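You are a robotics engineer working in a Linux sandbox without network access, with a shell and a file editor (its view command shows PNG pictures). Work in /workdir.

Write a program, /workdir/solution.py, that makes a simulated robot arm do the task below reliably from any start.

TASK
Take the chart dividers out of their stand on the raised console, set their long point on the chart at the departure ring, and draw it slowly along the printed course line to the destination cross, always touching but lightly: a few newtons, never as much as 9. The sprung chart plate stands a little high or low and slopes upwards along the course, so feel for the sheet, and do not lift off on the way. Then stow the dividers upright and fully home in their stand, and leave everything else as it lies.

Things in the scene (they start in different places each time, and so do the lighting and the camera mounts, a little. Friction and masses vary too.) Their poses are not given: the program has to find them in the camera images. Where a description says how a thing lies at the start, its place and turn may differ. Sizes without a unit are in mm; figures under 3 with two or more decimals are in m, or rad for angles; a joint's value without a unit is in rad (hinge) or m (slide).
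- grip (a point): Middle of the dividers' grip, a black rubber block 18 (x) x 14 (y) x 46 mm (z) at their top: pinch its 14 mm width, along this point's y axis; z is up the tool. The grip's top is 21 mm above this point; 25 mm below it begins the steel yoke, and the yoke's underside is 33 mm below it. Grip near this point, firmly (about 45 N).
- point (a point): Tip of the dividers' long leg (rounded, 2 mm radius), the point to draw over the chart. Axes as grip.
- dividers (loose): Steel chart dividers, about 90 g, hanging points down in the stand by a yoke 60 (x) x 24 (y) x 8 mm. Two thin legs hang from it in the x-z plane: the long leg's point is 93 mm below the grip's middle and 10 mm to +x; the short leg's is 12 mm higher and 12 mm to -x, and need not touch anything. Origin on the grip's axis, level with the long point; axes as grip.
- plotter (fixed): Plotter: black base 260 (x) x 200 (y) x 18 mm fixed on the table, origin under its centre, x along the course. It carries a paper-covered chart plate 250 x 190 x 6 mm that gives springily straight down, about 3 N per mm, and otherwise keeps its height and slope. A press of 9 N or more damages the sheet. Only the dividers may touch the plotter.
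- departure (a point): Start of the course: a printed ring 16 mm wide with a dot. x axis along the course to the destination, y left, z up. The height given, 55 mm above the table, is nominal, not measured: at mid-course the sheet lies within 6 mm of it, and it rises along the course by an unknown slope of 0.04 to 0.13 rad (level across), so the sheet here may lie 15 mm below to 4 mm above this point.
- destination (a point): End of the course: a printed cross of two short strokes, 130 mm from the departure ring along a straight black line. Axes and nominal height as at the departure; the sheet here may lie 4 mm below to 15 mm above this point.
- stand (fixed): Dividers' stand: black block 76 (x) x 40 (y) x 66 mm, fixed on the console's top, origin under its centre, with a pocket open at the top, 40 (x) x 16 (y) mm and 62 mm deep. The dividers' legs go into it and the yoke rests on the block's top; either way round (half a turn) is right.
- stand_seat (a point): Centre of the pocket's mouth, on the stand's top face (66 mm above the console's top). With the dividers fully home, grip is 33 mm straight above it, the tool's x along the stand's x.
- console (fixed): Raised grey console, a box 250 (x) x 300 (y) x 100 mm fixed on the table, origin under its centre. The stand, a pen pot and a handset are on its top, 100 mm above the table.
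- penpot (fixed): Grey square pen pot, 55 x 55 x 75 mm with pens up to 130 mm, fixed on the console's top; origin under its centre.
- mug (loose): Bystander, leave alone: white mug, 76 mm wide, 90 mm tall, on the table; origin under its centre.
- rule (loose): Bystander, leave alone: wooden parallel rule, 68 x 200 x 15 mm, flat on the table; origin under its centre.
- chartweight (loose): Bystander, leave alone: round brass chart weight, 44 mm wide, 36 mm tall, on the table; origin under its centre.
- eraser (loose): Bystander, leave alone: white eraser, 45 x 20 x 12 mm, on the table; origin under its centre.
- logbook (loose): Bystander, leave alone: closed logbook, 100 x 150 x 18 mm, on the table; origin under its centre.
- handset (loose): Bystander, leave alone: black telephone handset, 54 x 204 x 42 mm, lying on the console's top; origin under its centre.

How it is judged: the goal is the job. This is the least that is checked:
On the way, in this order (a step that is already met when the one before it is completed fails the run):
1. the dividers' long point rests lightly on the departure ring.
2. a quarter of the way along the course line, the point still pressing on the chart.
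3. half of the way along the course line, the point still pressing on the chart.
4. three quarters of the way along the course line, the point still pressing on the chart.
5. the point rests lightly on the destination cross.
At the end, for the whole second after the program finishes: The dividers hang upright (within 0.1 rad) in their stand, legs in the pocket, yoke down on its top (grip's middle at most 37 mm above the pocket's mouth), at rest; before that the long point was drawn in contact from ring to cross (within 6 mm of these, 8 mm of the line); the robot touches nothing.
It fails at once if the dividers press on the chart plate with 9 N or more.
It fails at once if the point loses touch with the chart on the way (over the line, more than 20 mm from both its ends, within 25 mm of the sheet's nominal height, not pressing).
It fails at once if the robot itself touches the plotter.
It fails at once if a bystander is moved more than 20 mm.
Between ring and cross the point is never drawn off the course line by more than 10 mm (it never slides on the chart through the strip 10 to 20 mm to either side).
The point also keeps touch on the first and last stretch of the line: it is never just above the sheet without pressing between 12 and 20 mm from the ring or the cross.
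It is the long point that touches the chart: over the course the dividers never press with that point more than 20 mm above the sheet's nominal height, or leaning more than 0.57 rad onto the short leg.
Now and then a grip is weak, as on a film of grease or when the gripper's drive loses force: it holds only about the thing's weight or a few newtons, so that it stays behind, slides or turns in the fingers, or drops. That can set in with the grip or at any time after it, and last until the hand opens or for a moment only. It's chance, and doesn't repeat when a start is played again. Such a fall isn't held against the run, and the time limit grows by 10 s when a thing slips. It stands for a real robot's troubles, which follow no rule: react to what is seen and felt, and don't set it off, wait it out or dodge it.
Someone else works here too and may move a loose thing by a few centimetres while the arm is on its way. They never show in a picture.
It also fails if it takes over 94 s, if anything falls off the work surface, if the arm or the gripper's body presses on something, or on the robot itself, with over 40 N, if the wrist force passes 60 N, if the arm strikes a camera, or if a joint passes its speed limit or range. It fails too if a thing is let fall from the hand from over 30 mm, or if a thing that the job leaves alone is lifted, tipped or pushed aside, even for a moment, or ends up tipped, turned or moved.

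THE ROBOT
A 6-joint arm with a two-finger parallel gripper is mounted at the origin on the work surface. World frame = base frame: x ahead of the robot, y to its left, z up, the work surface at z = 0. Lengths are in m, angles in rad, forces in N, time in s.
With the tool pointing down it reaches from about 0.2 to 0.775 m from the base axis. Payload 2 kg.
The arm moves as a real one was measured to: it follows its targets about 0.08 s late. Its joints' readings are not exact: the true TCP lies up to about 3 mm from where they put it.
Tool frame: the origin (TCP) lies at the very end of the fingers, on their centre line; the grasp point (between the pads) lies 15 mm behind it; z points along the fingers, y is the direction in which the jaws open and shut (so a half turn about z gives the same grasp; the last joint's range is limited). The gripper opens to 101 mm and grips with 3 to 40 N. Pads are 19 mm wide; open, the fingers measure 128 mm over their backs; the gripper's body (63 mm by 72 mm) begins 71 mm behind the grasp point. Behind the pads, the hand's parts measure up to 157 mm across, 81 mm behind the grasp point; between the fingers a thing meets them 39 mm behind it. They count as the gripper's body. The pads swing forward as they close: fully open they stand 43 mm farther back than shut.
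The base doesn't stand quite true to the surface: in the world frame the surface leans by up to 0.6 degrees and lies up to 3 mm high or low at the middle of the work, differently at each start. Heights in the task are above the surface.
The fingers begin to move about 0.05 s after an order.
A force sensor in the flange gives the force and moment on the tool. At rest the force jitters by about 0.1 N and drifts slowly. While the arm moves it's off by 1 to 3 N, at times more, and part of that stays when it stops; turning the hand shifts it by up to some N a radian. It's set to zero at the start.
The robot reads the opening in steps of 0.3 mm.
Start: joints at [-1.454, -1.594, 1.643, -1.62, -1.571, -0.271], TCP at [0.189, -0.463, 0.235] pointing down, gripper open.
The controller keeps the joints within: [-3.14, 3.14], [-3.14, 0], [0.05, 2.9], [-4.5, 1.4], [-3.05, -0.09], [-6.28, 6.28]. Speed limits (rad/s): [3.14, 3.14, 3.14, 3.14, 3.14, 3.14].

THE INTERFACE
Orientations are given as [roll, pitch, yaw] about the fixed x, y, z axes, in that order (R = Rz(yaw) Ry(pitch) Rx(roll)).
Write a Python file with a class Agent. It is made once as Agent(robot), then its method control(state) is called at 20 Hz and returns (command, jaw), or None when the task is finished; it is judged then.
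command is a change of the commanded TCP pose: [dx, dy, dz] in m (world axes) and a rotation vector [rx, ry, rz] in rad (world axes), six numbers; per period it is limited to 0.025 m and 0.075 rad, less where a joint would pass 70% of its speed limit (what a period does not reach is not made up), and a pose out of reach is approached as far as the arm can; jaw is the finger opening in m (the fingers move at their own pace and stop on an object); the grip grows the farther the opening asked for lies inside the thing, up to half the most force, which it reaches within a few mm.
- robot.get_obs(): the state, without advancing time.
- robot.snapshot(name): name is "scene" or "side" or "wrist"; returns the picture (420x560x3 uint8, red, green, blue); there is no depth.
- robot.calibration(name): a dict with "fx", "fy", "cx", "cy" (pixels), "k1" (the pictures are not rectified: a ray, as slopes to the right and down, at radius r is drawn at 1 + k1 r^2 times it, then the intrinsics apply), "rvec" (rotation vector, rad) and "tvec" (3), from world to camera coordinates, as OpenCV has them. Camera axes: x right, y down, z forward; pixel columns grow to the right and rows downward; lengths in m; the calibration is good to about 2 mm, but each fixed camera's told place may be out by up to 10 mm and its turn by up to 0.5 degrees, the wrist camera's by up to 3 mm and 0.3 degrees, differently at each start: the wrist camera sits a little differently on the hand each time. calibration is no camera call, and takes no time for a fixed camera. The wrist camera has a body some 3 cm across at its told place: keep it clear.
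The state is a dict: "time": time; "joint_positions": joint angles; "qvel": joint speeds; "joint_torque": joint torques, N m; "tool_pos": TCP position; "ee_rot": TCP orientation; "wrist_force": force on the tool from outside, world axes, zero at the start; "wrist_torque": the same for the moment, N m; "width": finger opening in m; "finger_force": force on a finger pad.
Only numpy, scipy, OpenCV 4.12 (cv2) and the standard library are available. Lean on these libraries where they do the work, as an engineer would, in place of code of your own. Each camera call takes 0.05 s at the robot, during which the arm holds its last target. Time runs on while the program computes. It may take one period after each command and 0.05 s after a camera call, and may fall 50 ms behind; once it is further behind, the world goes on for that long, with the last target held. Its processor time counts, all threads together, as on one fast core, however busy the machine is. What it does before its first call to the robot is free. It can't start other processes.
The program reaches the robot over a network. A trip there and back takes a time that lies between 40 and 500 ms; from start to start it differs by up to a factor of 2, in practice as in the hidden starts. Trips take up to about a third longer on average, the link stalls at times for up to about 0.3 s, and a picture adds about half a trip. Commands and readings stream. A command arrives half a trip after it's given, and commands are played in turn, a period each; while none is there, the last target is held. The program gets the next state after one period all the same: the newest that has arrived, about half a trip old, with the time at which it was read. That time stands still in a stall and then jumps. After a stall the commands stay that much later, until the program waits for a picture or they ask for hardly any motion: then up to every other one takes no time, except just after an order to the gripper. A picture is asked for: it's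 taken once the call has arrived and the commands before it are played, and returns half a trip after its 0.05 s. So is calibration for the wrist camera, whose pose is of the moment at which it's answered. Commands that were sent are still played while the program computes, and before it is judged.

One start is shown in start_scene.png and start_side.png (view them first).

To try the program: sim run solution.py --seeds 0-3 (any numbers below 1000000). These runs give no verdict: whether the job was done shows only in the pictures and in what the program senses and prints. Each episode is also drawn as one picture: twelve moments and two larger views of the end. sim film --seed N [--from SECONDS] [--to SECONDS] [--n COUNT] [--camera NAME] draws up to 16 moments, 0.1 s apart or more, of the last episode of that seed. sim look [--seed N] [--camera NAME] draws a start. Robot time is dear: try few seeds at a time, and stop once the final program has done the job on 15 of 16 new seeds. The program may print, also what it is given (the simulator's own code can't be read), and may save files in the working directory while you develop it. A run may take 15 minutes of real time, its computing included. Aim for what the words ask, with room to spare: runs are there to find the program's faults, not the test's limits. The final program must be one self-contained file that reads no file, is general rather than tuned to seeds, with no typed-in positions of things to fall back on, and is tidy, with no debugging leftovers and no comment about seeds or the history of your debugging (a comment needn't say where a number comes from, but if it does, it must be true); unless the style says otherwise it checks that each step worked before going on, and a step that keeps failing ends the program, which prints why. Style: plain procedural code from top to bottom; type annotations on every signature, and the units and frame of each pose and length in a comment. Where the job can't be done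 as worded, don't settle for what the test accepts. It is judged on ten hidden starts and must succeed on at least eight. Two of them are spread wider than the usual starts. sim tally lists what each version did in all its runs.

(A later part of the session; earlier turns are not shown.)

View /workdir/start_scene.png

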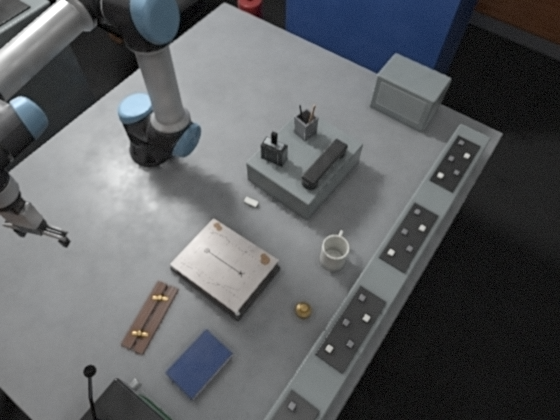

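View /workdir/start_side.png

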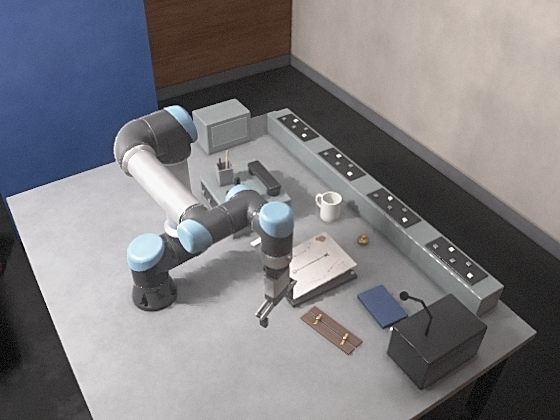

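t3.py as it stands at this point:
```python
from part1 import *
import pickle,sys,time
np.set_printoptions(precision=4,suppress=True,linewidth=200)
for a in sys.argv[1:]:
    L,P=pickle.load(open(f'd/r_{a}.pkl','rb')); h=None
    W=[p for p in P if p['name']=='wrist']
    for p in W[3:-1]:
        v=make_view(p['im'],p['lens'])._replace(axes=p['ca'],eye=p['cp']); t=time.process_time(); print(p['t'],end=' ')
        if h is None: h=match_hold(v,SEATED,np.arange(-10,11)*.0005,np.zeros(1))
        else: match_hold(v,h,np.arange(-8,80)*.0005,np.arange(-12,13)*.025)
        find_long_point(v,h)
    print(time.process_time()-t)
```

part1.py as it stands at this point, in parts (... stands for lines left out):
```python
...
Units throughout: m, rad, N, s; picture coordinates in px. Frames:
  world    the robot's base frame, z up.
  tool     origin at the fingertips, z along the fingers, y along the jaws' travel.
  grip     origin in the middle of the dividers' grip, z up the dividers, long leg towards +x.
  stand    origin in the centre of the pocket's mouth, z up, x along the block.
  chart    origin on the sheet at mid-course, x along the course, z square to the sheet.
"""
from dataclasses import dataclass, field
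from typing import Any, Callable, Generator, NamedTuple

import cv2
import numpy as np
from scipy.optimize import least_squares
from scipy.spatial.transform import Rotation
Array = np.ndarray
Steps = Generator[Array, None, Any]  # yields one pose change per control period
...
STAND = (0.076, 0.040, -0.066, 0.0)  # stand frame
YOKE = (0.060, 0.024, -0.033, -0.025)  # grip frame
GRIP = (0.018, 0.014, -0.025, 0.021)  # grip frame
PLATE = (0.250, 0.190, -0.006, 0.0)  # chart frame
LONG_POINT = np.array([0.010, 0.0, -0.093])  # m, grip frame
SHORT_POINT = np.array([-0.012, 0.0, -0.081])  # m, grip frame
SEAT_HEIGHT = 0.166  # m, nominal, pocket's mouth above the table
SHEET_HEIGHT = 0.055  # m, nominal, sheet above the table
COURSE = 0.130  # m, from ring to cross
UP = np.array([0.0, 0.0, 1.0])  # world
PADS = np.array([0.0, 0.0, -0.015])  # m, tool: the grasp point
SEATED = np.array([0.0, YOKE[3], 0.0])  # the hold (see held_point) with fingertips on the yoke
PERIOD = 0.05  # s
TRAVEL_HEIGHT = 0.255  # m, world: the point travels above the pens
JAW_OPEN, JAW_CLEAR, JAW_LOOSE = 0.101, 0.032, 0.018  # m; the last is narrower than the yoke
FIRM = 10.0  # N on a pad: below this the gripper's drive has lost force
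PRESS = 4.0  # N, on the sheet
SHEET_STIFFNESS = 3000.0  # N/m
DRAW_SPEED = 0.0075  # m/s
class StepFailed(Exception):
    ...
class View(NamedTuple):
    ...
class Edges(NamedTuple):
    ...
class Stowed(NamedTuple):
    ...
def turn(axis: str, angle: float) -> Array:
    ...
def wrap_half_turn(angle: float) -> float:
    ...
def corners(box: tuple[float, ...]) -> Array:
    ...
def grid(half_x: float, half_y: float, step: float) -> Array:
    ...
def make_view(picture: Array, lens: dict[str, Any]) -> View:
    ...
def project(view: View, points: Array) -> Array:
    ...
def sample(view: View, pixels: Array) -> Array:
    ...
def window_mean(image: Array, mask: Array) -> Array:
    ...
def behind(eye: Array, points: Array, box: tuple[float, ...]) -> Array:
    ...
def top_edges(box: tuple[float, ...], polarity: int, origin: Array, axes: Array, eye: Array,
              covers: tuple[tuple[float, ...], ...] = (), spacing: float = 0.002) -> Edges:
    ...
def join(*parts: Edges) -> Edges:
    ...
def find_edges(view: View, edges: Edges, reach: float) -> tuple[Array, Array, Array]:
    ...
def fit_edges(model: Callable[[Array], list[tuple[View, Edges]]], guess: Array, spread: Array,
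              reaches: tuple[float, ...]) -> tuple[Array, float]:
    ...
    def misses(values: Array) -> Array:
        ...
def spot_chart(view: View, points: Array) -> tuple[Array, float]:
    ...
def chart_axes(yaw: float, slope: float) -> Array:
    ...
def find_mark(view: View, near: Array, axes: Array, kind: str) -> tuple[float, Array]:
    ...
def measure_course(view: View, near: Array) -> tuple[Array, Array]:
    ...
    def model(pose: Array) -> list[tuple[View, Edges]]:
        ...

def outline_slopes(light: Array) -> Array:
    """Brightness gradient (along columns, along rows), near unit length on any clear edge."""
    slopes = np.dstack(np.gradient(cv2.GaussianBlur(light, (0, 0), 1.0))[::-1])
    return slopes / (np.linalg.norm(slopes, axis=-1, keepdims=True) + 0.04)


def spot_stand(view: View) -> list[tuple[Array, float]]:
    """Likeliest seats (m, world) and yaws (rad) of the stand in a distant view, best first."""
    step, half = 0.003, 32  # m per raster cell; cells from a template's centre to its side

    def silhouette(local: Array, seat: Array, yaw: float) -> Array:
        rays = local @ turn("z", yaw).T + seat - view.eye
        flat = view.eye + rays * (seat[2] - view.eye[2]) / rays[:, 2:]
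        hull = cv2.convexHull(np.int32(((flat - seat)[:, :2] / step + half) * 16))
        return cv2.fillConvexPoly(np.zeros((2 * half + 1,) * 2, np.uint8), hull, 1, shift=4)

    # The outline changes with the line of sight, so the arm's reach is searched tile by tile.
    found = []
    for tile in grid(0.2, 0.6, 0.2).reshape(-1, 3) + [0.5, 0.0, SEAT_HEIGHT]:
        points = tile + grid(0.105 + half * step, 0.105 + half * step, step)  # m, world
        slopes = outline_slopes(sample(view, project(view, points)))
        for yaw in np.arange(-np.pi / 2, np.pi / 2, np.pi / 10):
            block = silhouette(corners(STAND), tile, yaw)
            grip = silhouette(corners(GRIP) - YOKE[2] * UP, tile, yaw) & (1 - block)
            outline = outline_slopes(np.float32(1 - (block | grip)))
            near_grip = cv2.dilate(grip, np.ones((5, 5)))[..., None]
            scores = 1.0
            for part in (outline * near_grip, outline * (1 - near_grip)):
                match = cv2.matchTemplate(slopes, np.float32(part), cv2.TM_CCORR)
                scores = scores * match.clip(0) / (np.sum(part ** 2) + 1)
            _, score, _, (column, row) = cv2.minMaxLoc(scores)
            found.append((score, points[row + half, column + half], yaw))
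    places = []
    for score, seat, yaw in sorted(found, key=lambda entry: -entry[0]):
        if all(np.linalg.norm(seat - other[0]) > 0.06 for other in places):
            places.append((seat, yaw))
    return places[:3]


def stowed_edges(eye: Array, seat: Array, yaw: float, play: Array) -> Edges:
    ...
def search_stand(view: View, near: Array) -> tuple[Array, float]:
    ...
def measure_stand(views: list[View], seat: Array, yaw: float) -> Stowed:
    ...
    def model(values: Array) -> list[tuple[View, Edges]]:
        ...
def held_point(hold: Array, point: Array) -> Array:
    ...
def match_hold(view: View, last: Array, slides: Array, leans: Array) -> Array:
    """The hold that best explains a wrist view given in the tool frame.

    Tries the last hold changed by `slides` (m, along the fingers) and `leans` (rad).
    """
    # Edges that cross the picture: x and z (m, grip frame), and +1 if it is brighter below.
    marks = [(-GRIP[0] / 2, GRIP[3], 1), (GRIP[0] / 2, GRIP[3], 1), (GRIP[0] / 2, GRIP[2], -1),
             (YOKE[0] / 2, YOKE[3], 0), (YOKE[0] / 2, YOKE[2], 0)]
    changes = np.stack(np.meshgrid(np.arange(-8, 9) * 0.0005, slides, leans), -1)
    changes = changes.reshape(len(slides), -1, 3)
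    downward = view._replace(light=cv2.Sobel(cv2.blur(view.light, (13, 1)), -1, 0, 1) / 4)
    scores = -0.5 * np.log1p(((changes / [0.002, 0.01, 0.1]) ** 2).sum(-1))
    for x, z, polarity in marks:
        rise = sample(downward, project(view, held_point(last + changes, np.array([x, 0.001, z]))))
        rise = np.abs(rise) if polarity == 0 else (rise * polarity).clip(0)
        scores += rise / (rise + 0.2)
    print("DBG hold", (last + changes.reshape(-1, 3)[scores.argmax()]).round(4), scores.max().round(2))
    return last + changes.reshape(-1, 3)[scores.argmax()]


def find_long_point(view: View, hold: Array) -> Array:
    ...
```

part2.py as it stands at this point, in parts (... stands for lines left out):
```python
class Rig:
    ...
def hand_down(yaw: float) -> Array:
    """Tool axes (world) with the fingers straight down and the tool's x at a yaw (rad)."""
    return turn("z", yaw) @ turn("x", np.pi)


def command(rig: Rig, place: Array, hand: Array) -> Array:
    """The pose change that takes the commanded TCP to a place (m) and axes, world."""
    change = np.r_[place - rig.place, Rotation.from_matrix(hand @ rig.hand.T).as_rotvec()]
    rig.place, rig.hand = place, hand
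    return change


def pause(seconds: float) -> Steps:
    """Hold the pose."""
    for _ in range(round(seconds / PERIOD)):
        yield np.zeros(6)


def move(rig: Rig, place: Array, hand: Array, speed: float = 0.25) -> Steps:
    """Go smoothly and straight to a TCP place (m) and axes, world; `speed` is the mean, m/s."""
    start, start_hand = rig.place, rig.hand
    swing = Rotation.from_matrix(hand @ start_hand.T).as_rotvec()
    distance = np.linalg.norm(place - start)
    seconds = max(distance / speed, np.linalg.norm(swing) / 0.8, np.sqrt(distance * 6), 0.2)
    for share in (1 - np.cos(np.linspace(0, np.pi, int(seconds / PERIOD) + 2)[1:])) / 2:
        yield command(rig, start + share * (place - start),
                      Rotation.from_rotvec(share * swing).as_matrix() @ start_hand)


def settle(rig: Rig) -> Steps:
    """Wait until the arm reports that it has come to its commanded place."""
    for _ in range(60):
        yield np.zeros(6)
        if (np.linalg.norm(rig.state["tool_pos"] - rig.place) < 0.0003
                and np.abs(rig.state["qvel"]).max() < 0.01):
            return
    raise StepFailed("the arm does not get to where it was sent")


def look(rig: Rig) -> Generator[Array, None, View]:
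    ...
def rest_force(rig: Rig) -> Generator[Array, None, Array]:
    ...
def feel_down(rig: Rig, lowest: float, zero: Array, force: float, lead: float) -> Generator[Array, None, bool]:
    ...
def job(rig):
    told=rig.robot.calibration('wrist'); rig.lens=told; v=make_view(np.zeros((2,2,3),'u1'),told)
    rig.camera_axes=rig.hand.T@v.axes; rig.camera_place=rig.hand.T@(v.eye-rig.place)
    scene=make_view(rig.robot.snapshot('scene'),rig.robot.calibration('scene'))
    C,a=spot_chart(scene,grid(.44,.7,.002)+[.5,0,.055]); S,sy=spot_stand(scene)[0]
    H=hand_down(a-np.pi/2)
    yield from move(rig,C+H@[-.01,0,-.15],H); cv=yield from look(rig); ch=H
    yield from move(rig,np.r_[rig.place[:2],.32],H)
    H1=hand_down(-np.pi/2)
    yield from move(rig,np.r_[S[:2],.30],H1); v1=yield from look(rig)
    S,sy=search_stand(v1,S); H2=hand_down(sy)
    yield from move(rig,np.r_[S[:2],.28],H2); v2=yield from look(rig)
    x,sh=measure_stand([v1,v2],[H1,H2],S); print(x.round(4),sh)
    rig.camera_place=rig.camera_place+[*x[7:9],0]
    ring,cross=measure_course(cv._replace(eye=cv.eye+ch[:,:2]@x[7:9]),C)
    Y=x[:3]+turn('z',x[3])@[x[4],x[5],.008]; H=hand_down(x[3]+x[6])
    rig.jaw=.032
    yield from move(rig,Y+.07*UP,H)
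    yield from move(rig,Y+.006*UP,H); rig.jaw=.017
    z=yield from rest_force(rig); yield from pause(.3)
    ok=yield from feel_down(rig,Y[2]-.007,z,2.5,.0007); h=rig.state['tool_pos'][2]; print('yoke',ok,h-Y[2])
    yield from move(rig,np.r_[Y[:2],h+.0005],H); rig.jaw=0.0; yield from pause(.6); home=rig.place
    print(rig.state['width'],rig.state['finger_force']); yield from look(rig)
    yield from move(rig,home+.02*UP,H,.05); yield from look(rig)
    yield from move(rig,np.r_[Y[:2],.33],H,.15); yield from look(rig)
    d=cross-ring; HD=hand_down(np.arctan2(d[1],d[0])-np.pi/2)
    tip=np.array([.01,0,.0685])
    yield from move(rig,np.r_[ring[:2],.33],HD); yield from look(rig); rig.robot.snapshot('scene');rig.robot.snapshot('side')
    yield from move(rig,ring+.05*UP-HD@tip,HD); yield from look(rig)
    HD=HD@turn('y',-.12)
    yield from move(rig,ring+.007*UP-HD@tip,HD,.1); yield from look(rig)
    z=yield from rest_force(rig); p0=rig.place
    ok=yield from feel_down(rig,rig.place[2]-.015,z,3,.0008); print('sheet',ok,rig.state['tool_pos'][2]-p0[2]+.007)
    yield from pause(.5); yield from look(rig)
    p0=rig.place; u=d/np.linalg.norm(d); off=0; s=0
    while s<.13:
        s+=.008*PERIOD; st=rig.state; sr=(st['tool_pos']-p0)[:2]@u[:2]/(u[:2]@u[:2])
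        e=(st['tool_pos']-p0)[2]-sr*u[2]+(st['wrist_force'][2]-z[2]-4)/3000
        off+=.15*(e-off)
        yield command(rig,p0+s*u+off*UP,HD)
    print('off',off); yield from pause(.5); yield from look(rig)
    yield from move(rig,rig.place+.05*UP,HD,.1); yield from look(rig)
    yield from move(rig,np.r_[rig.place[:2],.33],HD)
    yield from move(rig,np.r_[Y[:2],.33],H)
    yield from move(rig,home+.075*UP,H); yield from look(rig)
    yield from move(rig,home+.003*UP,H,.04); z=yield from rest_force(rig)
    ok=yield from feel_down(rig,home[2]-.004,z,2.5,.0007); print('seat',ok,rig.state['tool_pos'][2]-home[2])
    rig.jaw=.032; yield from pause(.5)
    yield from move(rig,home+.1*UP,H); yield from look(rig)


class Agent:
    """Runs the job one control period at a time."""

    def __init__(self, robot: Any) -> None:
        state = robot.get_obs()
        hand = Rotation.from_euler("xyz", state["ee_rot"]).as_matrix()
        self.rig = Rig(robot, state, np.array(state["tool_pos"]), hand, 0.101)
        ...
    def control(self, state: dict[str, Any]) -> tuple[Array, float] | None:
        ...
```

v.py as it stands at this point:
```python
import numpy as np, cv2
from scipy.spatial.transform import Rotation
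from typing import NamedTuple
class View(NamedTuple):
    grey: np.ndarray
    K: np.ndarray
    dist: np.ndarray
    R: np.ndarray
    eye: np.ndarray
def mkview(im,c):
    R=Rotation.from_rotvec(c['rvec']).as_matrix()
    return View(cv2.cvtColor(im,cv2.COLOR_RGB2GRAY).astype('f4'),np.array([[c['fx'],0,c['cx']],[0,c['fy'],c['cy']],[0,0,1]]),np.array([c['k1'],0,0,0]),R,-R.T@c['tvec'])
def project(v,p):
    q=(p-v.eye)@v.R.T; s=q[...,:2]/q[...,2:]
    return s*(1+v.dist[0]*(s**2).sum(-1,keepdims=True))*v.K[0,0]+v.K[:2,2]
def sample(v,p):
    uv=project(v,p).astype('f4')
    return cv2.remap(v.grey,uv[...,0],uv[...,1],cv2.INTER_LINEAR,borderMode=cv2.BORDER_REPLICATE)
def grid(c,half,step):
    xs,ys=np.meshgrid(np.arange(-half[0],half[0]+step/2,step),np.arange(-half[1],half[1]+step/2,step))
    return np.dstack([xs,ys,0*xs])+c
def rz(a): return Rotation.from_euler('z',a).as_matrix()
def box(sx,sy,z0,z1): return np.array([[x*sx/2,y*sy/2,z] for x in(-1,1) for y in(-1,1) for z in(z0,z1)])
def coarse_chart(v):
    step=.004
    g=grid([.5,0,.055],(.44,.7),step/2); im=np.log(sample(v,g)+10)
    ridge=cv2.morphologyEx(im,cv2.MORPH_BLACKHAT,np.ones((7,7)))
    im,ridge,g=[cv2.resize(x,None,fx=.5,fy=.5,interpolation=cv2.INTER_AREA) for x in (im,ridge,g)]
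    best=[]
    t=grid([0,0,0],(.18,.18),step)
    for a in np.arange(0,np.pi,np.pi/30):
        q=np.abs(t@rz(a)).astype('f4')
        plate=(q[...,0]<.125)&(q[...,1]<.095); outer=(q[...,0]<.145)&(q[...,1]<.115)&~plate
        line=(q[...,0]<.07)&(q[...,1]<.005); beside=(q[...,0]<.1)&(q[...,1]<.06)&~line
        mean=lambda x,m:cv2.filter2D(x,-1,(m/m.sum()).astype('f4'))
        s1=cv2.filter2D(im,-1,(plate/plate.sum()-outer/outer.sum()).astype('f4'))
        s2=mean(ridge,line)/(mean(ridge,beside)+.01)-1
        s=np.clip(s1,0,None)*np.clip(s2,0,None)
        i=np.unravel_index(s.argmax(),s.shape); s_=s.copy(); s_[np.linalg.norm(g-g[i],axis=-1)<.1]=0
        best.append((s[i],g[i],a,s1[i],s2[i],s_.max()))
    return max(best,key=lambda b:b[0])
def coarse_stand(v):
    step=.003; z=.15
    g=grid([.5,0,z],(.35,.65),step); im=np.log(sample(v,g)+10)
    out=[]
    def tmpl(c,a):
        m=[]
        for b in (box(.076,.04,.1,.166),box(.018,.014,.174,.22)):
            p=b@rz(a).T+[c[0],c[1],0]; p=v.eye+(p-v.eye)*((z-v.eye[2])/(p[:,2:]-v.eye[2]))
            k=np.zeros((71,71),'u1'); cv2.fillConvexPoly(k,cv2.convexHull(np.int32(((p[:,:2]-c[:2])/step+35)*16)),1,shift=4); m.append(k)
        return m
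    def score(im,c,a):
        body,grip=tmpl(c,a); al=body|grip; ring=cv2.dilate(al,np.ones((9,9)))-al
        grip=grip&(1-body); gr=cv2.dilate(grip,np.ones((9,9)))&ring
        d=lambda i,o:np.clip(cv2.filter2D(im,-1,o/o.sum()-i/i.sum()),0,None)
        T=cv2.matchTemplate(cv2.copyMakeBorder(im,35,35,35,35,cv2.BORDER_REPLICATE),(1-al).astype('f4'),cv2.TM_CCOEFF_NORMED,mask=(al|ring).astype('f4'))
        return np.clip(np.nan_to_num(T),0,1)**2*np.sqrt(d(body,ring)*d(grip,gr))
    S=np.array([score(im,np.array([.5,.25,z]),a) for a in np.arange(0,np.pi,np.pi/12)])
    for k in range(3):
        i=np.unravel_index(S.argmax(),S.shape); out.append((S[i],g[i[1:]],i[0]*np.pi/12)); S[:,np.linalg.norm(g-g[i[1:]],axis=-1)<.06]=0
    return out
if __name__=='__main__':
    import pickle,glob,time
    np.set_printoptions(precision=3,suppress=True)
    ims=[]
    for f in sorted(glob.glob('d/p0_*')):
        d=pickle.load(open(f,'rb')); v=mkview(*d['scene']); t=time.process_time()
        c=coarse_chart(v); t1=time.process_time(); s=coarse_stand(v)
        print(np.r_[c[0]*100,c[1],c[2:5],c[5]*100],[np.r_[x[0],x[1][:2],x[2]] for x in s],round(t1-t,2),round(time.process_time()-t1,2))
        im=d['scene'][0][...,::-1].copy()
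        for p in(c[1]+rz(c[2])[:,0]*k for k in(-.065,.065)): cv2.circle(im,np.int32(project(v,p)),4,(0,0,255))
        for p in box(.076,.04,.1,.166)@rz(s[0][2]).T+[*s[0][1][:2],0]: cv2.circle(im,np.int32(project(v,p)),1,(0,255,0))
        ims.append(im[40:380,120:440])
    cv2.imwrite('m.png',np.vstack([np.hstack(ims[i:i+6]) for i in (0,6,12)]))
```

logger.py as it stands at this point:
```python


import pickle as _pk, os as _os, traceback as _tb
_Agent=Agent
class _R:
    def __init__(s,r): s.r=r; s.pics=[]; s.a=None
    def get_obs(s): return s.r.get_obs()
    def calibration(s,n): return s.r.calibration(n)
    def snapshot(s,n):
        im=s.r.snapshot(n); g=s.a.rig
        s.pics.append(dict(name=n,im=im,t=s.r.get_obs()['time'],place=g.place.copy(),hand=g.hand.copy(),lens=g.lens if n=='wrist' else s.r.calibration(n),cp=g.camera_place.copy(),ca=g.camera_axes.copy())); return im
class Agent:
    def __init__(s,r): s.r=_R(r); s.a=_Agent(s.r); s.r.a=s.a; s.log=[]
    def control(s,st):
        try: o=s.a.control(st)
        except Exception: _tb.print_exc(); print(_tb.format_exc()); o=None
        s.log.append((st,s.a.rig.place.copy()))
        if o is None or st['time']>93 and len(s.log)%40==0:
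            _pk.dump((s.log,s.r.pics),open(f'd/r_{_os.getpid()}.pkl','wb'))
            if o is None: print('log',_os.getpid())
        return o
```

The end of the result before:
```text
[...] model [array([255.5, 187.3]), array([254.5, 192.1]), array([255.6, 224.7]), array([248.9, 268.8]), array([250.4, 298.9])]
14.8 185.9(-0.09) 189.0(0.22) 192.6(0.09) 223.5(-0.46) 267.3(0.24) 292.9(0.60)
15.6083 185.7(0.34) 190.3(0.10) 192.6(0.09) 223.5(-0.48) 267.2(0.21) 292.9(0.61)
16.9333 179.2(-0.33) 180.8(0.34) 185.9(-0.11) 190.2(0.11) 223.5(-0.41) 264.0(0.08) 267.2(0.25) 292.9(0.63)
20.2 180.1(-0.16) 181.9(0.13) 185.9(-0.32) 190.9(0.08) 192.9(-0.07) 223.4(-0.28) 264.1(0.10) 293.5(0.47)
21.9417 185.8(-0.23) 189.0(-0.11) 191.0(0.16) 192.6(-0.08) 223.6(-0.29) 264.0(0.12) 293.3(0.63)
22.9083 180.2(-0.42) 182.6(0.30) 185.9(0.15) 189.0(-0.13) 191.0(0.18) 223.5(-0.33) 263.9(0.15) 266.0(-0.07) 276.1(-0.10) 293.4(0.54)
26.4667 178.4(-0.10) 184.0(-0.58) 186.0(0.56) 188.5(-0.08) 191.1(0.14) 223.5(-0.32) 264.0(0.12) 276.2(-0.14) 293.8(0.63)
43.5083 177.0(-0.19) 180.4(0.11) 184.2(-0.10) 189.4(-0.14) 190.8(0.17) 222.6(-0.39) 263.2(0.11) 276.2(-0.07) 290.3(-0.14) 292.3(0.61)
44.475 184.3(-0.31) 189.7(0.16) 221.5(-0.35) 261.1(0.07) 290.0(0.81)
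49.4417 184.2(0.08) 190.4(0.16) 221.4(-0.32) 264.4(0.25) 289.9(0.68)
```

```bash
cd /workdir; python3 - <<'E'
s=open('part1.py').read()
a=s.index('    # Edges that cross the picture'); b=s.index('    changes = np.stack')
s=s[:a]+'''    # Edges that cross the picture, as x and z (m, grip frame) and +1 if it is brighter below:
    # the two rounded edges of the grip's top, the grip's foot, and the yoke's end.
    marks = [(-GRIP[0] / 2 + 0.001, GRIP[3] - 0.0005, 1), (GRIP[0] / 2 - 0.001, GRIP[3], 1),
             (GRIP[0] / 2, GRIP[2], -1), (YOKE[0] / 2, YOKE[2], 0)]
'''+s[b:]
s=s.replace("np.arange(-8, 9) * 0.0005, slides","np.arange(-16, 17) * 0.00025, slides").replace("scores = -0.5 * np.log1p(((changes / [0.002, 0.01, 0.1])","scores = -0.3 * np.log1p(((changes / [0.002, 0.006, 0.08])")
open('part1.py','w').write(s)
E
python3 t3.py 5871 5872 | grep -v '^0' | paste - -
cat > part2.py <<'E'


# ---------------------------------------------------------------- moving and sensing

def hand_down(yaw: float) -> Array:
    """Tool axes (world) with the fingers straight down and the tool's x at a yaw (rad)."""
    return turn("z", yaw) @ turn("x", np.pi)


def command(rig: Rig, place: Array, hand: Array) -> Array:
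    """The pose change that takes the commanded TCP to a place (m) and axes, world."""
    change = np.r_[place - rig.place, Rotation.from_matrix(hand @ rig.hand.T).as_rotvec()]
    rig.place, rig.hand = place, hand
    return change


def pause(seconds: float) -> Steps:
    """Hold the pose."""
    for _ in range(round(seconds / PERIOD)):
        yield np.zeros(6)


def move(rig: Rig, place: Array, hand: Array, speed: float = 0.25) -> Steps:
    """Go smoothly and straight to a TCP place (m) and axes, world; `speed` is the mean, m/s."""
    start, start_hand = rig.place, rig.hand
    swing = Rotation.from_matrix(hand @ start_hand.T).as_rotvec()
    distance = np.linalg.norm(place - start)
    seconds = max(distance / speed, np.linalg.norm(swing) / 0.8, np.sqrt(distance * 8), 0.2)
    for share in (1 - np.cos(np.linspace(0, np.pi, int(seconds / PERIOD) + 2)[1:])) / 2:
        yield command(rig, start + share * (place - start),
                      Rotation.from_rotvec(share * swing).as_matrix() @ start_hand)


def rise(rig: Rig, height: float, speed: float = 0.25) -> Steps:
    """Go straight up by a height (m) at a mean speed (m/s)."""
    yield from move(rig, rig.place + height * UP, rig.hand, speed)


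def settle(rig: Rig) -> Steps:
    """Wait until the arm reports that it has come to its commanded place."""
    for _ in range(60):
        yield np.zeros(6)
        if (np.linalg.norm(rig.state["tool_pos"] - rig.place) < 0.0004
                and np.abs(rig.state["qvel"]).max() < 0.01):
            return
    raise StepFailed("the arm does not get to where it was sent")


def set_jaw(rig: Rig, opening: float) -> Steps:
    """Ask for an opening (m) and wait until the fingers are reported to have stopped."""
    rig.jaw = opening
    start = rig.state["time"]
    seconds = 0.45 + abs(rig.state["width"] - opening) / 0.12
    while rig.state["time"] < start + seconds:
        yield np.zeros(6)


def look_in_tool(rig: Rig) -> Steps:
    """Come to rest and return a wrist view whose camera is placed in the tool frame."""
    yield from settle(rig)
    view = make_view(rig.robot.snapshot("wrist"), rig.lens)
    return view._replace(axes=rig.camera_axes, eye=rig.camera_place)


def look(rig: Rig) -> Steps:
    """Come to rest and return a wrist view whose camera is placed in the world."""
    view = yield from look_in_tool(rig)
    return view._replace(axes=rig.hand @ view.axes, eye=rig.place + rig.hand @ view.eye)


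def tare(rig: Rig) -> Steps:
    """Come to rest and take the mean vertical force reading as zero."""
    yield from settle(rig)
    readings = []
    for _ in range(8):
        yield np.zeros(6)
        readings.append(rig.state["wrist_force"][2])
    rig.zero = np.mean(readings)


def push(rig: Rig) -> float:
    """Upward force (N) on the hand since the last tare."""
    return rig.state["wrist_force"][2] - rig.zero


def feel_down(rig: Rig, depth: float, force: float, lead: float) -> Steps:
    """Lower the hand until it is pushed up with `force` N; False if not within `depth` m.

    The command stays within `lead` m of the reported height, so that a late reading cannot cause
    a hard press.
    """
    lowest = rig.place[2] - depth  # m, world
    while push(rig) < force:
        height = rig.state["tool_pos"][2]  # m, world
        if height < lowest:
            return False
        drop = np.clip(rig.place[2] - height + lead, 0, lead / 4)
        yield command(rig, rig.place - drop * UP, rig.hand)
    return True


def attempt(tries: int, step: Callable[..., Steps], *arguments: Any) -> Steps:
    """Run a step, again if it fails, and return its result; the last failure is passed on."""
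    for _ in range(tries - 1):
        try:
            return (yield from step(*arguments))
        except StepFailed as reason:
            print(f"{step.__name__}: {reason}; trying again")
    return (yield from step(*arguments))


# ---------------------------------------------------------------- surveying

def survey_chart(rig: Rig, near: Array, yaw: float) -> Steps:
    """Return ring and cross (m, world) of the chart near a point (m) and a yaw (rad), world.

    Two views a quarter turn apart also show where the wrist camera really sits on the hand.
    """
    hands, courses = [hand_down(yaw - np.pi / 2), hand_down(yaw)], []
    for hand, height in zip(hands, (0.16, 0.19)):  # m, TCP above the sheet
        yield from move(rig, near + height * UP, hand)
        courses.append(np.array(measure_course((yield from look(rig)), near)))
    disagreement = (courses[1] - courses[0]).mean(0)  # m, world
    offset = np.r_[np.linalg.solve((hands[0] - hands[1])[:2, :2], disagreement[:2]), 0]  # m, tool
    print("DBG offset", offset, disagreement)
    if np.linalg.norm(offset) > 0.012 or np.abs(courses[1] - courses[0]).max() > 0.02:
        raise StepFailed("the two views of the chart disagree")
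    rig.camera_place = rig.camera_place + offset
    return np.mean([course + hand @ offset for course, hand in zip(courses, hands)], axis=0)


def survey_stand(rig: Rig, near: Array) -> Steps:
    """Return the stand and dividers (Stowed) from two views over a point (m, world)."""
    yield from move(rig, near + [0.0, -0.06, 0.14], hand_down(0.0))
    first = yield from look(rig)
    seat, yaw = search_stand(first, near)
    yield from move(rig, seat + turn("z", yaw) @ [0.0, 0.03, 0.12], hand_down(yaw))
    return measure_stand([first, (yield from look(rig))], seat, yaw)


def find_stand(rig: Rig, places: list[Array]) -> Steps:
    """Return the stand and dividers (Stowed) at the first of some places (m, world) to have it."""
    for near in places:
        try:
            return (yield from survey_stand(rig, near))
        except StepFailed as reason:
            print(f"survey_stand: {reason}")
    raise StepFailed("the dividers' stand was not found")


# ---------------------------------------------------------------- handling the dividers

def check_held(rig: Rig) -> None:
    """Fail unless the fingers are closed on something as wide as the grip."""
    if rig.state["width"] < GRIP[1] - 0.004:
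        raise Dropped("the dividers have slipped out of the fingers")


def update_hold(rig: Rig) -> Steps:
    """Look at the dividers in the hand and return whether they have slipped since the last look."""
    view = yield from look_in_tool(rig)
    check_held(rig)
    slides = np.arange(SEATED[1] - 0.005, GRIP[3] - 0.004, 0.0005) - rig.hold[1]  # m
    hold = match_hold(view, rig.hold, slides, np.arange(-15, 16) * 0.02)
    slipped = bool((np.abs(hold - rig.hold) > [0.002, 0.0025, 0.05]).any())
    if slipped:
        print(f"{rig.state['time']:.1f} s: the dividers have moved in the fingers by",
              (hold - rig.hold).round(4), "(m, m, rad)")
        rig.hold = hold
    return slipped


def carry(rig: Rig, point: Array, target: Array, hand: Array, speed: float = 0.25) -> Steps:
    """Bring a point of the dividers (m, as held_point takes it) to a target (m, world)."""
    yield from move(rig, target - hand @ held_point(rig.hold, point), hand, speed)
    check_held(rig)


def travel(rig: Rig, point: Array, target: Array, hand: Array) -> Steps:
    """Carry a point of the dividers up, across above everything, and down to a target (m, world)."""
    lowest = rig.place + rig.hand @ held_point(rig.hold, LONG_POINT)  # m, world
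    yield from rise(rig, max(TRAVEL_HEIGHT - lowest[2], 0.0))
    yield from carry(rig, point, np.r_[target[:2], TRAVEL_HEIGHT + point[2] - LONG_POINT[2]], hand)
    yield from update_hold(rig)
    yield from carry(rig, point, target, hand)


def let_go(rig: Rig, stand: Stowed) -> Steps:
    """Open the hand over the stand, back away, and return the dividers as seen there (Stowed)."""
    yield from set_jaw(rig, JAW_CLEAR)
    yield from rise(rig, 0.06)
    rig.jaw = JAW_OPEN
    views = []
    for side in (-0.03, 0.04):  # m, stand frame
        place = stand.seat + turn("z", stand.yaw) @ [0.0, side, 0.13]
        yield from move(rig, place, hand_down(stand.yaw))
        views.append((yield from look(rig)))
    return measure_stand(views, stand.seat, stand.yaw)


def grip_and_lift(rig: Rig, stand: Stowed) -> Steps:
    """Pinch the grip, lift a little, and return whether the dividers came along firmly held.

    The fingertips go down to the yoke, so that a press on the point cannot shove the grip up.
    """
    yoke, hand = stand.grip + YOKE[3] * UP, hand_down(stand.grip_yaw)  # m, world
    rig.jaw = JAW_CLEAR
    yield from move(rig, yoke + 0.07 * UP, hand)
    yield from move(rig, yoke + 0.009 * UP, hand)
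    yield from set_jaw(rig, JAW_LOOSE)
    yield from tare(rig)
    if rig.state["finger_force"] > FIRM or not (yield from feel_down(rig, 0.017, 2.5, 0.0007)):
        print("the fingertips did not find the yoke")
        return False
    print("DBG yoke", rig.state["tool_pos"][2] - yoke[2])
    yield from rise(rig, rig.state["tool_pos"][2] + 0.0007 - rig.place[2])
    yield from set_jaw(rig, 0.0)
    if abs(rig.state["width"] - GRIP[1]) > 0.002 or rig.state["finger_force"] < FIRM:
        print(f"poor grip: {rig.state['width']:.4f} m, {rig.state['finger_force']:.1f} N")
        return False
    view = yield from look_in_tool(rig)
    rig.hold = match_hold(view, SEATED, np.arange(-10, 11) * 0.0005, np.zeros(1))
    rig.home = rig.place[2] - rig.hold[1]
    yield from rise(rig, 0.018, 0.03)
    yield from pause(0.3)
    if (yield from update_hold(rig)) or rig.state["finger_force"] < FIRM:
        yield from lower_home(rig, stand)
        return False
    return True


def take_dividers(rig: Rig, stand: Stowed) -> Steps:
    """Take the dividers clear out of the stand, gripping anew if they slip."""
    for _ in range(4):
        try:
            if (yield from grip_and_lift(rig, stand)):
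                yield from rise(rig, 0.05, 0.08)
                yield from update_hold(rig)
                return
        except Dropped as reason:
            print(reason)
        stand = yield from let_go(rig, stand)
    raise StepFailed("could not get a firm grip on the dividers")


def lower_home(rig: Rig, stand: Stowed) -> Steps:
    """Lower the dividers, legs in or just above the pocket, until the yoke rests on the stand."""
    hand = hand_down(stand.yaw) @ turn("y", -rig.hold[2])
    target = np.r_[stand.seat[:2], rig.home + 0.004] - hand @ held_point(rig.hold, np.zeros(3))
    yield from move(rig, np.r_[target[:2], rig.place[2]], hand)
    yield from tare(rig)
    while rig.place[2] > target[2]:
        if push(rig) > 5.0:
            yield from rise(rig, 0.008)
            raise StepFailed("the dividers catch on the stand")
        room = rig.place[2] - rig.state["tool_pos"][2] + 0.005  # m the command may still lead by
        yield command(rig, rig.place - np.clip(room, 0, 0.001) * UP, hand)
    yield from tare(rig)
    print("DBG seat", (yield from feel_down(rig, 0.009, 2.5, 0.0007)), rig.state["tool_pos"][2] - target[2] + .004)


def insert(rig: Rig, stand: Stowed) -> Steps:
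    """Hold the dividers upright just over the pocket, check the hold, and lower them home."""
    for _ in range(2):
        above = np.r_[stand.seat[:2], rig.home + YOKE[2] - LONG_POINT[2] + 0.012]  # m, world: grip
        yield from carry(rig, np.zeros(3), above, hand_down(stand.yaw) @ turn("y", -rig.hold[2]))
        if not (yield from update_hold(rig)):
            break
    yield from lower_home(rig, stand)


# ---------------------------------------------------------------- drawing

def drawing_hand(rig: Rig, yaw: float, point: Array) -> Array:
    """Tool axes (world) at a yaw (rad) that put the point (m) straight under the pads.

    The press then has no lever to turn the dividers in the fingers.
    """
    reach = held_point(rig.hold, point) - PADS  # m, tool
    return hand_down(yaw) @ turn("y", -np.arctan2(reach[0], reach[2]))


def glide(rig: Rig, shift: Array, slope: Array, seconds: float) -> Steps:
    """Move by a level shift (m, world) over the sheet, keeping up the press.

    `slope` is the sheet's rise per m along the world's x and y. Each reading of height and force
    tells where the hand should be on that slope, however late the reading comes.
    """
    count = max(round(seconds / PERIOD), 1)
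    level = rig.place[2] - slope @ rig.place[:2]  # m: TCP height, with the slope taken out
    slack = 0
    for _ in range(count):
        at, excess = rig.state["tool_pos"], push(rig) - PRESS
        wanted = at[2] - slope @ at[:2] + excess / SHEET_STIFFNESS
        level += (0.25 if abs(excess) > 1.5 else 0.08) * (wanted - level)
        ground = rig.place[:2] + shift[:2] / count
        yield command(rig, np.r_[ground, level + slope @ ground], rig.hand)
        check_held(rig)
        slack = slack + 1 if push(rig) < 0.5 else 0
        if slack > 30:
            raise StepFailed("the point has lost touch with the sheet")


def regrip_on_sheet(rig: Rig, slope: Array) -> Steps:
    """Grip anew while the sprung sheet holds the yoke up against the fingertips."""
    print(f"{rig.state['time']:.1f} s: gripping anew on the sheet")
    for opening in (JAW_LOOSE, 0.0):
        rig.jaw = opening
        yield from glide(rig, np.zeros(2), slope, 0.9)
    yield from update_hold(rig)


def glide_to(rig: Rig, point: Array, target: Array, slope: Array) -> Steps:
    """Draw the point (m, as held_point takes it) over the sheet to a target (m, world)."""
    shift = (target - rig.place - rig.hand @ held_point(rig.hold, point))[:2]
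    yield from glide(rig, shift, slope, np.linalg.norm(shift) / DRAW_SPEED)


def touch_down(rig: Rig, ring: Array, yaw: float, slope: Array) -> Steps:
    """Set the long point lightly on the ring (m, world) and return that point (m, see held_point)."""
    yield from travel(rig, np.zeros(3), ring + (0.045 - LONG_POINT[2]) * UP, hand_down(yaw))
    yield from update_hold(rig)
    point = find_long_point((yield from look_in_tool(rig)), rig.hold)
    for _ in range(3):
        yield from carry(rig, point, ring + 0.008 * UP, drawing_hand(rig, yaw, point), 0.05)
        if not (yield from update_hold(rig)):
            break
    yield from tare(rig)
    sunk = rig.hold[1] - SEATED[1]  # m that a weak grip would give way by
    start=rig.place[2]
    if not (yield from feel_down(rig, 0.018 + max(sunk, 0.0), PRESS - 1.5, 0.0007)):
        raise StepFailed("no sheet was felt under the point")
    print("DBG sheet", rig.state["tool_pos"][2] - start + .008)
    yield from glide(rig, np.zeros(2), slope, 0.8)
    return point


def draw_course(rig: Rig, ring: Array, cross: Array, yaw: float) -> Steps:
    """Draw the long point from ring to cross (m, world), the tool's x at a yaw (rad), and lift it."""
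    course = cross - ring
    slope = course[:2] * course[2] / (course[:2] @ course[:2])
    point = yield from touch_down(rig, ring, yaw, slope)
    for share in (0.0, 0.2, 0.4, 0.6, 0.8, 1.0, 1.0):
        if (yield from update_hold(rig)) or rig.state["finger_force"] < FIRM:
            yield from regrip_on_sheet(rig, slope)
        yield from glide_to(rig, point, ring + share * course, slope)
        if share in (0.0, 1.0):
            yield from glide(rig, np.zeros(2), slope, 0.5)
    for _ in range(3):
        yield from rise(rig, 0.010, 0.02)
        if not (yield from update_hold(rig)):
            return
        yield from feel_down(rig, 0.015, PRESS - 1.5, 0.0007)
        yield from regrip_on_sheet(rig, slope)
    raise StepFailed("the dividers keep slipping when lifted off the chart")


# ---------------------------------------------------------------- the job

def job(rig: Rig) -> Steps:
    """The whole task, from the first picture to the last check."""
    rig.lens = rig.robot.calibration("wrist")
    told = Rotation.from_rotvec(rig.lens["rvec"]).as_matrix().T
    rig.camera_axes = rig.hand.T @ told
    rig.camera_place = rig.hand.T @ (-told @ rig.lens["tvec"] - rig.place)

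    scene = make_view(rig.robot.snapshot("scene"), rig.robot.calibration("scene"))
    chart, chart_yaw = spot_chart(scene, grid(0.44, 0.7, 0.002) + [0.5, 0.0, SHEET_HEIGHT])
    places = spot_stand(scene)
    ring, cross = yield from attempt(2, survey_chart, rig, chart, chart_yaw)
    yield from rise(rig, SEAT_HEIGHT + 0.14 - rig.place[2])
    stand = yield from find_stand(rig, places)

    yield from take_dividers(rig, stand)
    # With the jaws' travel along the course, drag bears on the pads' faces and cannot turn the grip.
    course_yaw = wrap_half_turn(np.arctan2(*(cross - ring)[1::-1]))
    yield from draw_course(rig, ring, cross, course_yaw - np.pi / 2)

    yield from travel(rig, LONG_POINT * UP, np.r_[stand.seat[:2], TRAVEL_HEIGHT], hand_down(stand.yaw))
    yield from attempt(3, insert, rig, stand)
    yield from let_go(rig, stand)
    print("Done: the course is drawn and the dividers are home in their stand.")


class Agent:
    """Runs the job one control period at a time."""

    def __init__(self, robot: Any) -> None:
        state = robot.get_obs()
        hand = Rotation.from_euler("xyz", state["ee_rot"]).as_matrix()
        self.rig = Rig(robot, state, np.array(state["tool_pos"]), hand)
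        self.steps = job(self.rig)

    def control(self, state: dict[str, Any]) -> tuple[Array, float] | None:
        """The next pose change (m and rad, world) and jaw opening (m), or None at the end."""
        self.rig.state = state
        try:
            change = next(self.steps, None)
        except StepFailed as reason:
            print(f"Giving up: {reason}.")
            return None
        return None if change is None else (change, self.rig.jaw)
E
python3 - <<'E'
s=open('part1.py').read()
s=s.replace('''class View(NamedTuple):''','''class Dropped(StepFailed):
    """The dividers are no longer between the fingers."""


@dataclass
class Rig:
    """The robot, its newest state, what has been asked of it, and what is known about its hand."""
    robot: Any
    state: dict[str, Any]
    place: Array  # m, world: commanded TCP
    hand: Array  # columns: commanded tool axes in the world
    jaw: float = JAW_OPEN  # m, commanded opening
    zero: float = 0.0  # N, vertical force reading when nothing pushes
    lens: dict[str, Any] | None = None  # of the wrist camera
    camera_place: Array | None = None  # m, tool
    camera_axes: Array | None = None  # columns: the wrist camera's axes in the tool frame
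    hold: Array | None = None  # how the dividers sit in the fingers, see held_point
    home: float | None = None  # m, world: the grip's height when it was taken from the stand


class View(NamedTuple):''').replace("import dataclass, field","import dataclass")
s=s.replace('''def spot_stand(view: View) -> list[tuple[Array, float]]:
    """Likeliest seats (m, world) and yaws (rad) of the stand''','''def spot_stand(view: View) -> list[Array]:
    """Likeliest places (m, world) of the stand's seat''')
s=s.replace("found.append((score, points[row + half, column + half], yaw))","found.append((score, points[row + half, column + half]))").replace("for score, seat, yaw in sorted","for _, seat in sorted").replace("seat - other[0]","seat - other").replace("places.append((seat, yaw))","places.append(seat)")
open('part1.py','w').write(s)
l=open('logger.py').read()
l=l.replace("cp=g.camera_place.copy(),ca=g.camera_axes.copy()","cp=g.camera_place,ca=g.camera_axes,hold=g.hold").replace("s.log.append((st,s.a.rig.place.copy()))","s.log.append((st,s.a.rig.place.copy(),s.a.rig.zero))")
open('logger.py','w').write(l)
E
cat part1.py part2.py logger.py > dev.py; sim run dev.py --seeds 4-7
```

```text
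13.675 DBG hold [-0.0008 -0.0235  0.    ] 2.98	DBG dip 0.0 [261.726  184.2266] [255.6935 186.7368]
14.4167 DBG hold [ 0.     -0.0245  0.    ] 3.27	DBG dip 0.037081957 [261.726  184.2266] [255.6935 186.7368]
15.7083 DBG hold [ 0.     -0.0245  0.    ] 3.06	DBG dip 0.16068172 [261.726  184.2266] [255.6935 186.7368]
17.9 DBG hold [-0.0008 -0.024   0.025 ] 2.79	DBG dip 0.5189109 [261.726  184.2266] [255.6935 186.7368]
19.5667 DBG hold [-0.001 -0.023  0.025] 2.8	DBG dip 0.29039526 [261.726  184.2266] [255.6935 186.7368]
20.4583 DBG hold [-0.0023 -0.022   0.025 ] 2.17	DBG dip 0.0 [261.726  184.2266] [255.6935 186.7368]
24.3 DBG hold [ 0.     -0.0245  0.    ] 2.91	DBG dip 0.201437 [261.726  184.2266] [255.6935 186.7368]
41.325 DBG hold [ 0.     -0.0245  0.    ] 2.53	DBG dip 0.049708366 [261.726  184.2266] [255.6935 186.7368]
42.2167 DBG hold [-0.0008 -0.0235  0.025 ] 2.61	DBG dip 0.27484465 [261.726  184.2266] [255.6935 186.7368]
46.2083 DBG hold [ 0.     -0.0245  0.    ] 3.16	DBG dip -0.12084389 [261.726  184.2266] [255.6935 186.7368]
14.8 DBG hold [-0.0002 -0.022   0.    ] 2.73	DBG dip 0.016052246 [261.8023 183.6346] [255.837  185.9363]
15.6083 DBG hold [-0.0005 -0.0215  0.    ] 3.1	DBG dip 0.0029044151 [261.8023 183.6346] [255.837  185.9363]
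16.9333 DBG hold [-0.0005 -0.0215  0.    ] 2.61	DBG dip 0.2035799 [261.8023 183.6346] [255.837  185.9363]
20.2 DBG hold [-0.0002 -0.022   0.    ] 2.38	DBG dip 0.18335867 [261.8023 183.6346] [255.837  185.9363]
21.9417 DBG hold [-0.0002 -0.022   0.    ] 2.23	DBG dip 0.27930784 [261.8023 183.6346] [255.837  185.9363]
22.9083 DBG hold [-0.0005 -0.0215  0.    ] 2.22	DBG dip 0.19095135 [261.8023 183.6346] [255.837  185.9363]
26.4667 DBG hold [-0.0002 -0.0225  0.    ] 2.46	DBG dip 0.22296906 [261.8023 183.6346] [255.837  185.9363]
43.5083 DBG hold [ 0.     -0.0215  0.    ] 1.96	DBG dip 0.2585497 [261.8023 183.6346] [255.837  185.9363]
44.475 DBG hold [-0.0002 -0.0195  0.    ] 2.41	DBG dip 0.26464462 [261.8023 183.6346] [255.837  185.9363]
49.4417 DBG hold [-0.0002 -0.0195  0.    ] 2.91	DBG dip 0.08897781 [261.8023 183.6346] [255.837  185.9363]
seed 4: ran (81.9 s, 1.77 s of it while the program computed)
  peaks (forces smoothed over 0.04 s; joint_speed as a share of its limit): {'wrist_N': 13.8, 'joint_speed': 0.47}
  printed:
    DBG chart [ 0.5285 -0.0276  0.0571 -0.4189  0.094  -0.0007] 1.0 [(0.9029442071914673, 0.8418699502944946), (0.4039511978626251, 0.3483126759529114)] 0.1300006153831588 [0.00024404 0.00054813 0.        ]
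    DBG chart [ 0.5298 -0.0275  0.0569 -0.4201  0.0932 -0.0021] 1.0 [(0.8996243476867676, 0.8542438745498657), (0.4231283366680145, 0.348777174949646)] 0.13040000000000002 [-1.81818136e-04  8.12126305e-05 -1.86191859e-05]
    DBG offset [-0.00049016 -0.00047775  0.        ] [ 0.00088928 -0.00038236 -0.00021423]
    DBG search (np.float64(0.7746686702821313), array([0.389, 0.44 , 0.166]), np.float64(0.314159265358982))
    DBG stand [ 3.886e-01  4.401e-01  1.650e-01  3.002e-01 -5.000e-04  2.000e-04
      8.100e-03  3.000e-04] 0.9387254901960784
    DBG yoke 0.004056750349868077
    DBG hold [-0.0005 -0.0205  0.    ] 2.5
    DBG hold [ 0.     -0.0215 -0.02  ] 3.0
    DBG hold [-0.0008 -0.02    0.    ] 2.9
    DBG hold [ 0.002  -0.0245 -0.06  ] 2.26
    22.4 s: the dividers have moved in the fingers by [ 0.0025 -0.004  -0.06  ] (m, m, rad)
    DBG hold [ 0.003 -0.026 -0.08 ] 2.6
    DBG dip 0.2552681 [262.04742395 187.39203676] [256.10453977 184.62308982]
    DBG hold [ 0.0025 -0.025  -0.06  ] 2.68
    DBG sheet 0.0001105169490914007
    DBG hold [ 0.0025 -0.025  -0.06  ] 2.27
    DBG hold [ 0.0025 -0.025  -0.06  ] 2.26
    DBG hold [ 0.003 -0.026 -0.08 ] 2.25
    DBG hold [ 0.0025 -0.025  -0.06  ] 2.3
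    DBG hold [ 0.003 -0.026 -0.08 ] 2.32
    DBG hold [ 0.0028 -0.0255 -0.06  ] 2.39
    DBG hold [ 0.0028 -0.0255 -0.06  ] 2.5
    DBG hold [ 0.002  -0.0245 -0.06  ] 2.62
    DBG hold [ 0.0012 -0.024  -0.04  ] 2.67
    DBG hold [ 0.0018 -0.0245 -0.04  ] 2.83
    insert: the arm does not get to where it was sent; trying again
    DBG hold [ 0.0008 -0.023  -0.04  ] 2.9
    insert: the arm does not get to where it was sent; trying again
    DBG hold [ 0.0008 -0.023  -0.04  ] 2.85
    Giving up: the arm does not get to where it was sent.
    log 8701
seed 5: ran (69.38 s, 1.92 s of it while the program computed)
  peaks (forces smoothed over 0.04 s; joint_speed as a share of its limit): {'wrist_N': 6.38, 'joint_speed': 0.42}
  printed:
    DBG chart [ 0.4925 -0.0616  0.0468 -0.2207  0.0963  0.01  ] 1.0 [(0.8733384609222412, 0.8389491438865662), (0.41105589270591736, 0.38390684127807617)] 0.13000000000000003 [8.75457457e-05 3.90302117e-04 0.00000000e+00]
    DBG chart [ 0.4975 -0.0611  0.0473 -0.2204  0.0973  0.0014] 1.0 [(0.8823183178901672, 0.8327451348304749), (0.4010704457759857, 0.3696550726890564)] 0.1300000000000001 [-8.74656564e-05 -3.90320072e-04  0.00000000e+00]
    DBG offset [-0.00281783 -0.00203358  0.        ] [ 0.00490845 -0.00024155  0.00050381]
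    DBG search (np.float64(0.7175306432387408), array([0.545, 0.299, 0.166]), np.float64(0.6283185307179617))
    DBG stand [ 5.448e-01  2.987e-01  1.656e-01  6.190e-01 -3.000e-04  7.000e-04
     -1.800e-03  5.000e-04] 0.9367396593673966
    DBG yoke 0.0023770294736317477
    DBG hold [-0.0015 -0.022   0.    ] 2.15
    DBG hold [-0.0005 -0.0225 -0.04  ] 2.54
    DBG hold [-0.0005 -0.0225 -0.04  ] 2.76
    DBG hold [-0.0002 -0.023  -0.04  ] 2.73
    DBG hold [-0.0005 -0.0225 -0.04  ] 2.67
    DBG dip 0.17030239 [264.00754943 181.29944258] [258.73004768 182.85451292]
    DBG hold [-0.002  -0.0205  0.    ] 2.52
    DBG sheet -0.002697418089151922
    DBG hold [ 0.0008 -0.0245 -0.06  ] 2.39
    29.6 s: the dividers have moved in the fingers by [ 0.0023 -0.0025 -0.06  ] (m, m, rad)
    29.6 s: gripping anew on the sheet
    DBG hold [ 0.0003 -0.0245 -0.04  ] 2.72
    DBG hold [ 0.0015 -0.0265 -0.06  ] 2.59
    DBG hold [ 0.0013 -0.0265 -0.06  ] 2.74
    DBG hold [ 0.0005 -0.025  -0.04  ] 2.85
    DBG hold [ 0.0005 -0.025  -0.04  ] 2.71
    DBG hold [ 0.0013 -0.026  -0.06  ] 2.77
    DBG hold [ 0.0013 -0.026  -0.04  ] 2.86
    DBG hold [ 0.0013 -0.026  -0.06  ] 2.86
    DBG hold [ 0.0013 -0.026  -0.06  ] 2.55
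    DBG hold [ 0.0013 -0.026  -0.06  ] 3.1
    DBG seat True 0.0039268500767296564
    DBG stand [5.445e-01 2.988e-01 1.651e-01 6.215e-01 4.000e-04 0.000e+00 5.600e-03
     4.000e-04] 0.9166666666666666
    Done: the course is drawn and the dividers are home in their stand.
    log 8706
seed 6: ran (68.57 s, 1.78 s of it while the program computed)
  peaks (forces smoothed over 0.04 s; joint_speed as a share of its limit): {'wrist_N': 5.15, 'joint_speed': 0.39}
  printed:
    DBG chart [ 0.4559 -0.2138  0.065  -0.1284  0.071   0.0039] 1.0 [(0.8935120105743408, 0.8365264534950256), (0.409753680229187, 0.3479401469230652)] 0.13039999999999993 [3.00302203e-04 7.67865534e-04 1.41812576e-05]
    DBG chart [ 4.579e-01 -2.142e-01  6.500e-02 -1.278e-01  6.550e-02 -1.000e-04] 1.0 [(0.8938857913017273, 0.8451738953590393), (0.4353773891925812, 0.37086421251296997)] 0.13080000000000006 [0. 0. 0.]
    DBG offset [-0.00041054 -0.00144381  0.        ] [ 1.73618587e-03 -1.22144299e-03 -2.52865019e-05]
    DBG search (np.float64(0.772366425485322), array([0.54 , 0.43 , 0.166]), np.float64(0.36651914291881194))
    DBG stand [ 5.412e-01  4.289e-01  1.696e-01  3.632e-01 -4.000e-04  3.000e-04
      2.300e-03  2.000e-04] 0.9533169533169533
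    DBG yoke 5.198661984887054e-05
    DBG hold [-0.0012 -0.024   0.    ] 3.04
    DBG hold [-0.0012 -0.024   0.    ] 3.22
    DBG hold [-0.0012 -0.024   0.    ] 3.22
    DBG hold [-0.0012 -0.0245  0.    ] 2.35
    DBG hold [-0.0015 -0.024   0.    ] 2.38
    DBG dip 0.13049889 [263.20033382 184.69362697] [257.63548281 187.36047729]
    DBG hold [-0.001 -0.025 -0.02 ] 2.06
    DBG sheet -0.0029635928291724747
    DBG hold [-0.0012 -0.024   0.    ] 2.45
    DBG hold [-0.0012 -0.024   0.    ] 2.45
    DBG hold [-0.0012 -0.024   0.    ] 2.62
    DBG hold [-0.0012 -0.0245  0.    ] 2.52
    DBG hold [-0.0012 -0.024   0.    ] 2.54
    DBG hold [-0.001  -0.0245  0.    ] 2.52
    DBG hold [-0.0012 -0.0245  0.    ] 2.09
    DBG hold [-0.002  -0.0235 -0.02  ] 1.93
    DBG hold [-0.0005 -0.025   0.    ] 2.94
    DBG hold [-0.0012 -0.024   0.    ] 3.2
    DBG seat True 0.00012853631067702084
    DBG stand [ 5.414e-01  4.290e-01  1.701e-01  3.613e-01  1.500e-03 -1.000e-04
     -2.200e-03  2.000e-04] 0.9467592592592593
    Done: the course is drawn and the dividers are home in their stand.
    log 8704
seed 7: ran (46.19 s, 1.78 s of it while the program computed)
  peaks (forces smoothed over 0.04 s; joint_speed as a share of its limit): {'wrist_N': 6.47, 'joint_speed': 0.43}
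  printed:
    DBG chart [ 0.5031 -0.1941  0.0534 -0.2747  0.0532  0.0135] 1.0 [(0.8957309722900391, 0.8554276823997498), (0.406821608543396, 0.36789053678512573)] 0.1300000000000001 [0.00021701 0.00077    0.        ]
    DBG chart [ 0.5036 -0.1936  0.0533 -0.2752  0.0516  0.0045] 1.0 [(0.8914613723754883, 0.8412649035453796), (0.41424497961997986, 0.4044237434864044)] 0.13040000000000002 [-1.92219773e-04  5.42698036e-05 -1.03124808e-05]
    DBG offset [ 3.46269076e-05 -9.81360143e-05  0.00000000e+00] [ 1.93747506e-05 -1.45890435e-04 -1.23827646e-04]
    DBG search (np.float64(0.8274081143465909), array([0.451, 0.122, 0.166]), np.float64(-0.05235987755982774))
    DBG stand [ 4.511e-01  1.216e-01  1.663e-01 -6.650e-02 -6.000e-04  1.000e-04
      9.800e-03  2.000e-04] 0.9705159705159705
    DBG yoke 0.0012322264270977212
    DBG hold [-0.0002 -0.024   0.    ] 2.83
    DBG hold [-0.0002 -0.024   0.    ] 3.27
    DBG hold [-0.0002 -0.024   0.    ] 3.18
    DBG hold [ 0.001  -0.0255 -0.04  ] 2.7
    DBG hold [ 0.0008 -0.025  -0.04  ] 2.84
    DBG dip 0.046330452 [261.49578448 184.03618468] [255.36931188 186.4922258 ]
    DBG hold [ 0.0008 -0.025  -0.04  ] 2.86
    DBG sheet -0.006138804493705123
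    DBG hold [ 0.001 -0.026 -0.04 ] 2.58
    DBG hold [ 0.0008 -0.0255 -0.04  ] 2.54
    DBG hold [ 0.0008 -0.026   0.04  ] 2.84
    DBG hold [-0.001 -0.027  0.04 ] 1.93
    39.1 s: the dividers have moved in the fingers by [-0.0008 -0.003   0.04  ] (m, m, rad)
    39.1 s: gripping anew on the sheet
    DBG hold [-0.0012 -0.0275  0.06  ] 1.96
    Giving up: the point has lost touch with the sheet.
    log 8705
seed 4 drawn, picture: /workdir/pics/film_27_4.png
seed 5 drawn, picture: /workdir/pics/film_27_5.png
seed 6 drawn, picture: /workdir/pics/film_27_6.png
seed 7 drawn, picture: /workdir/pics/film_27_7.png
4 run
```

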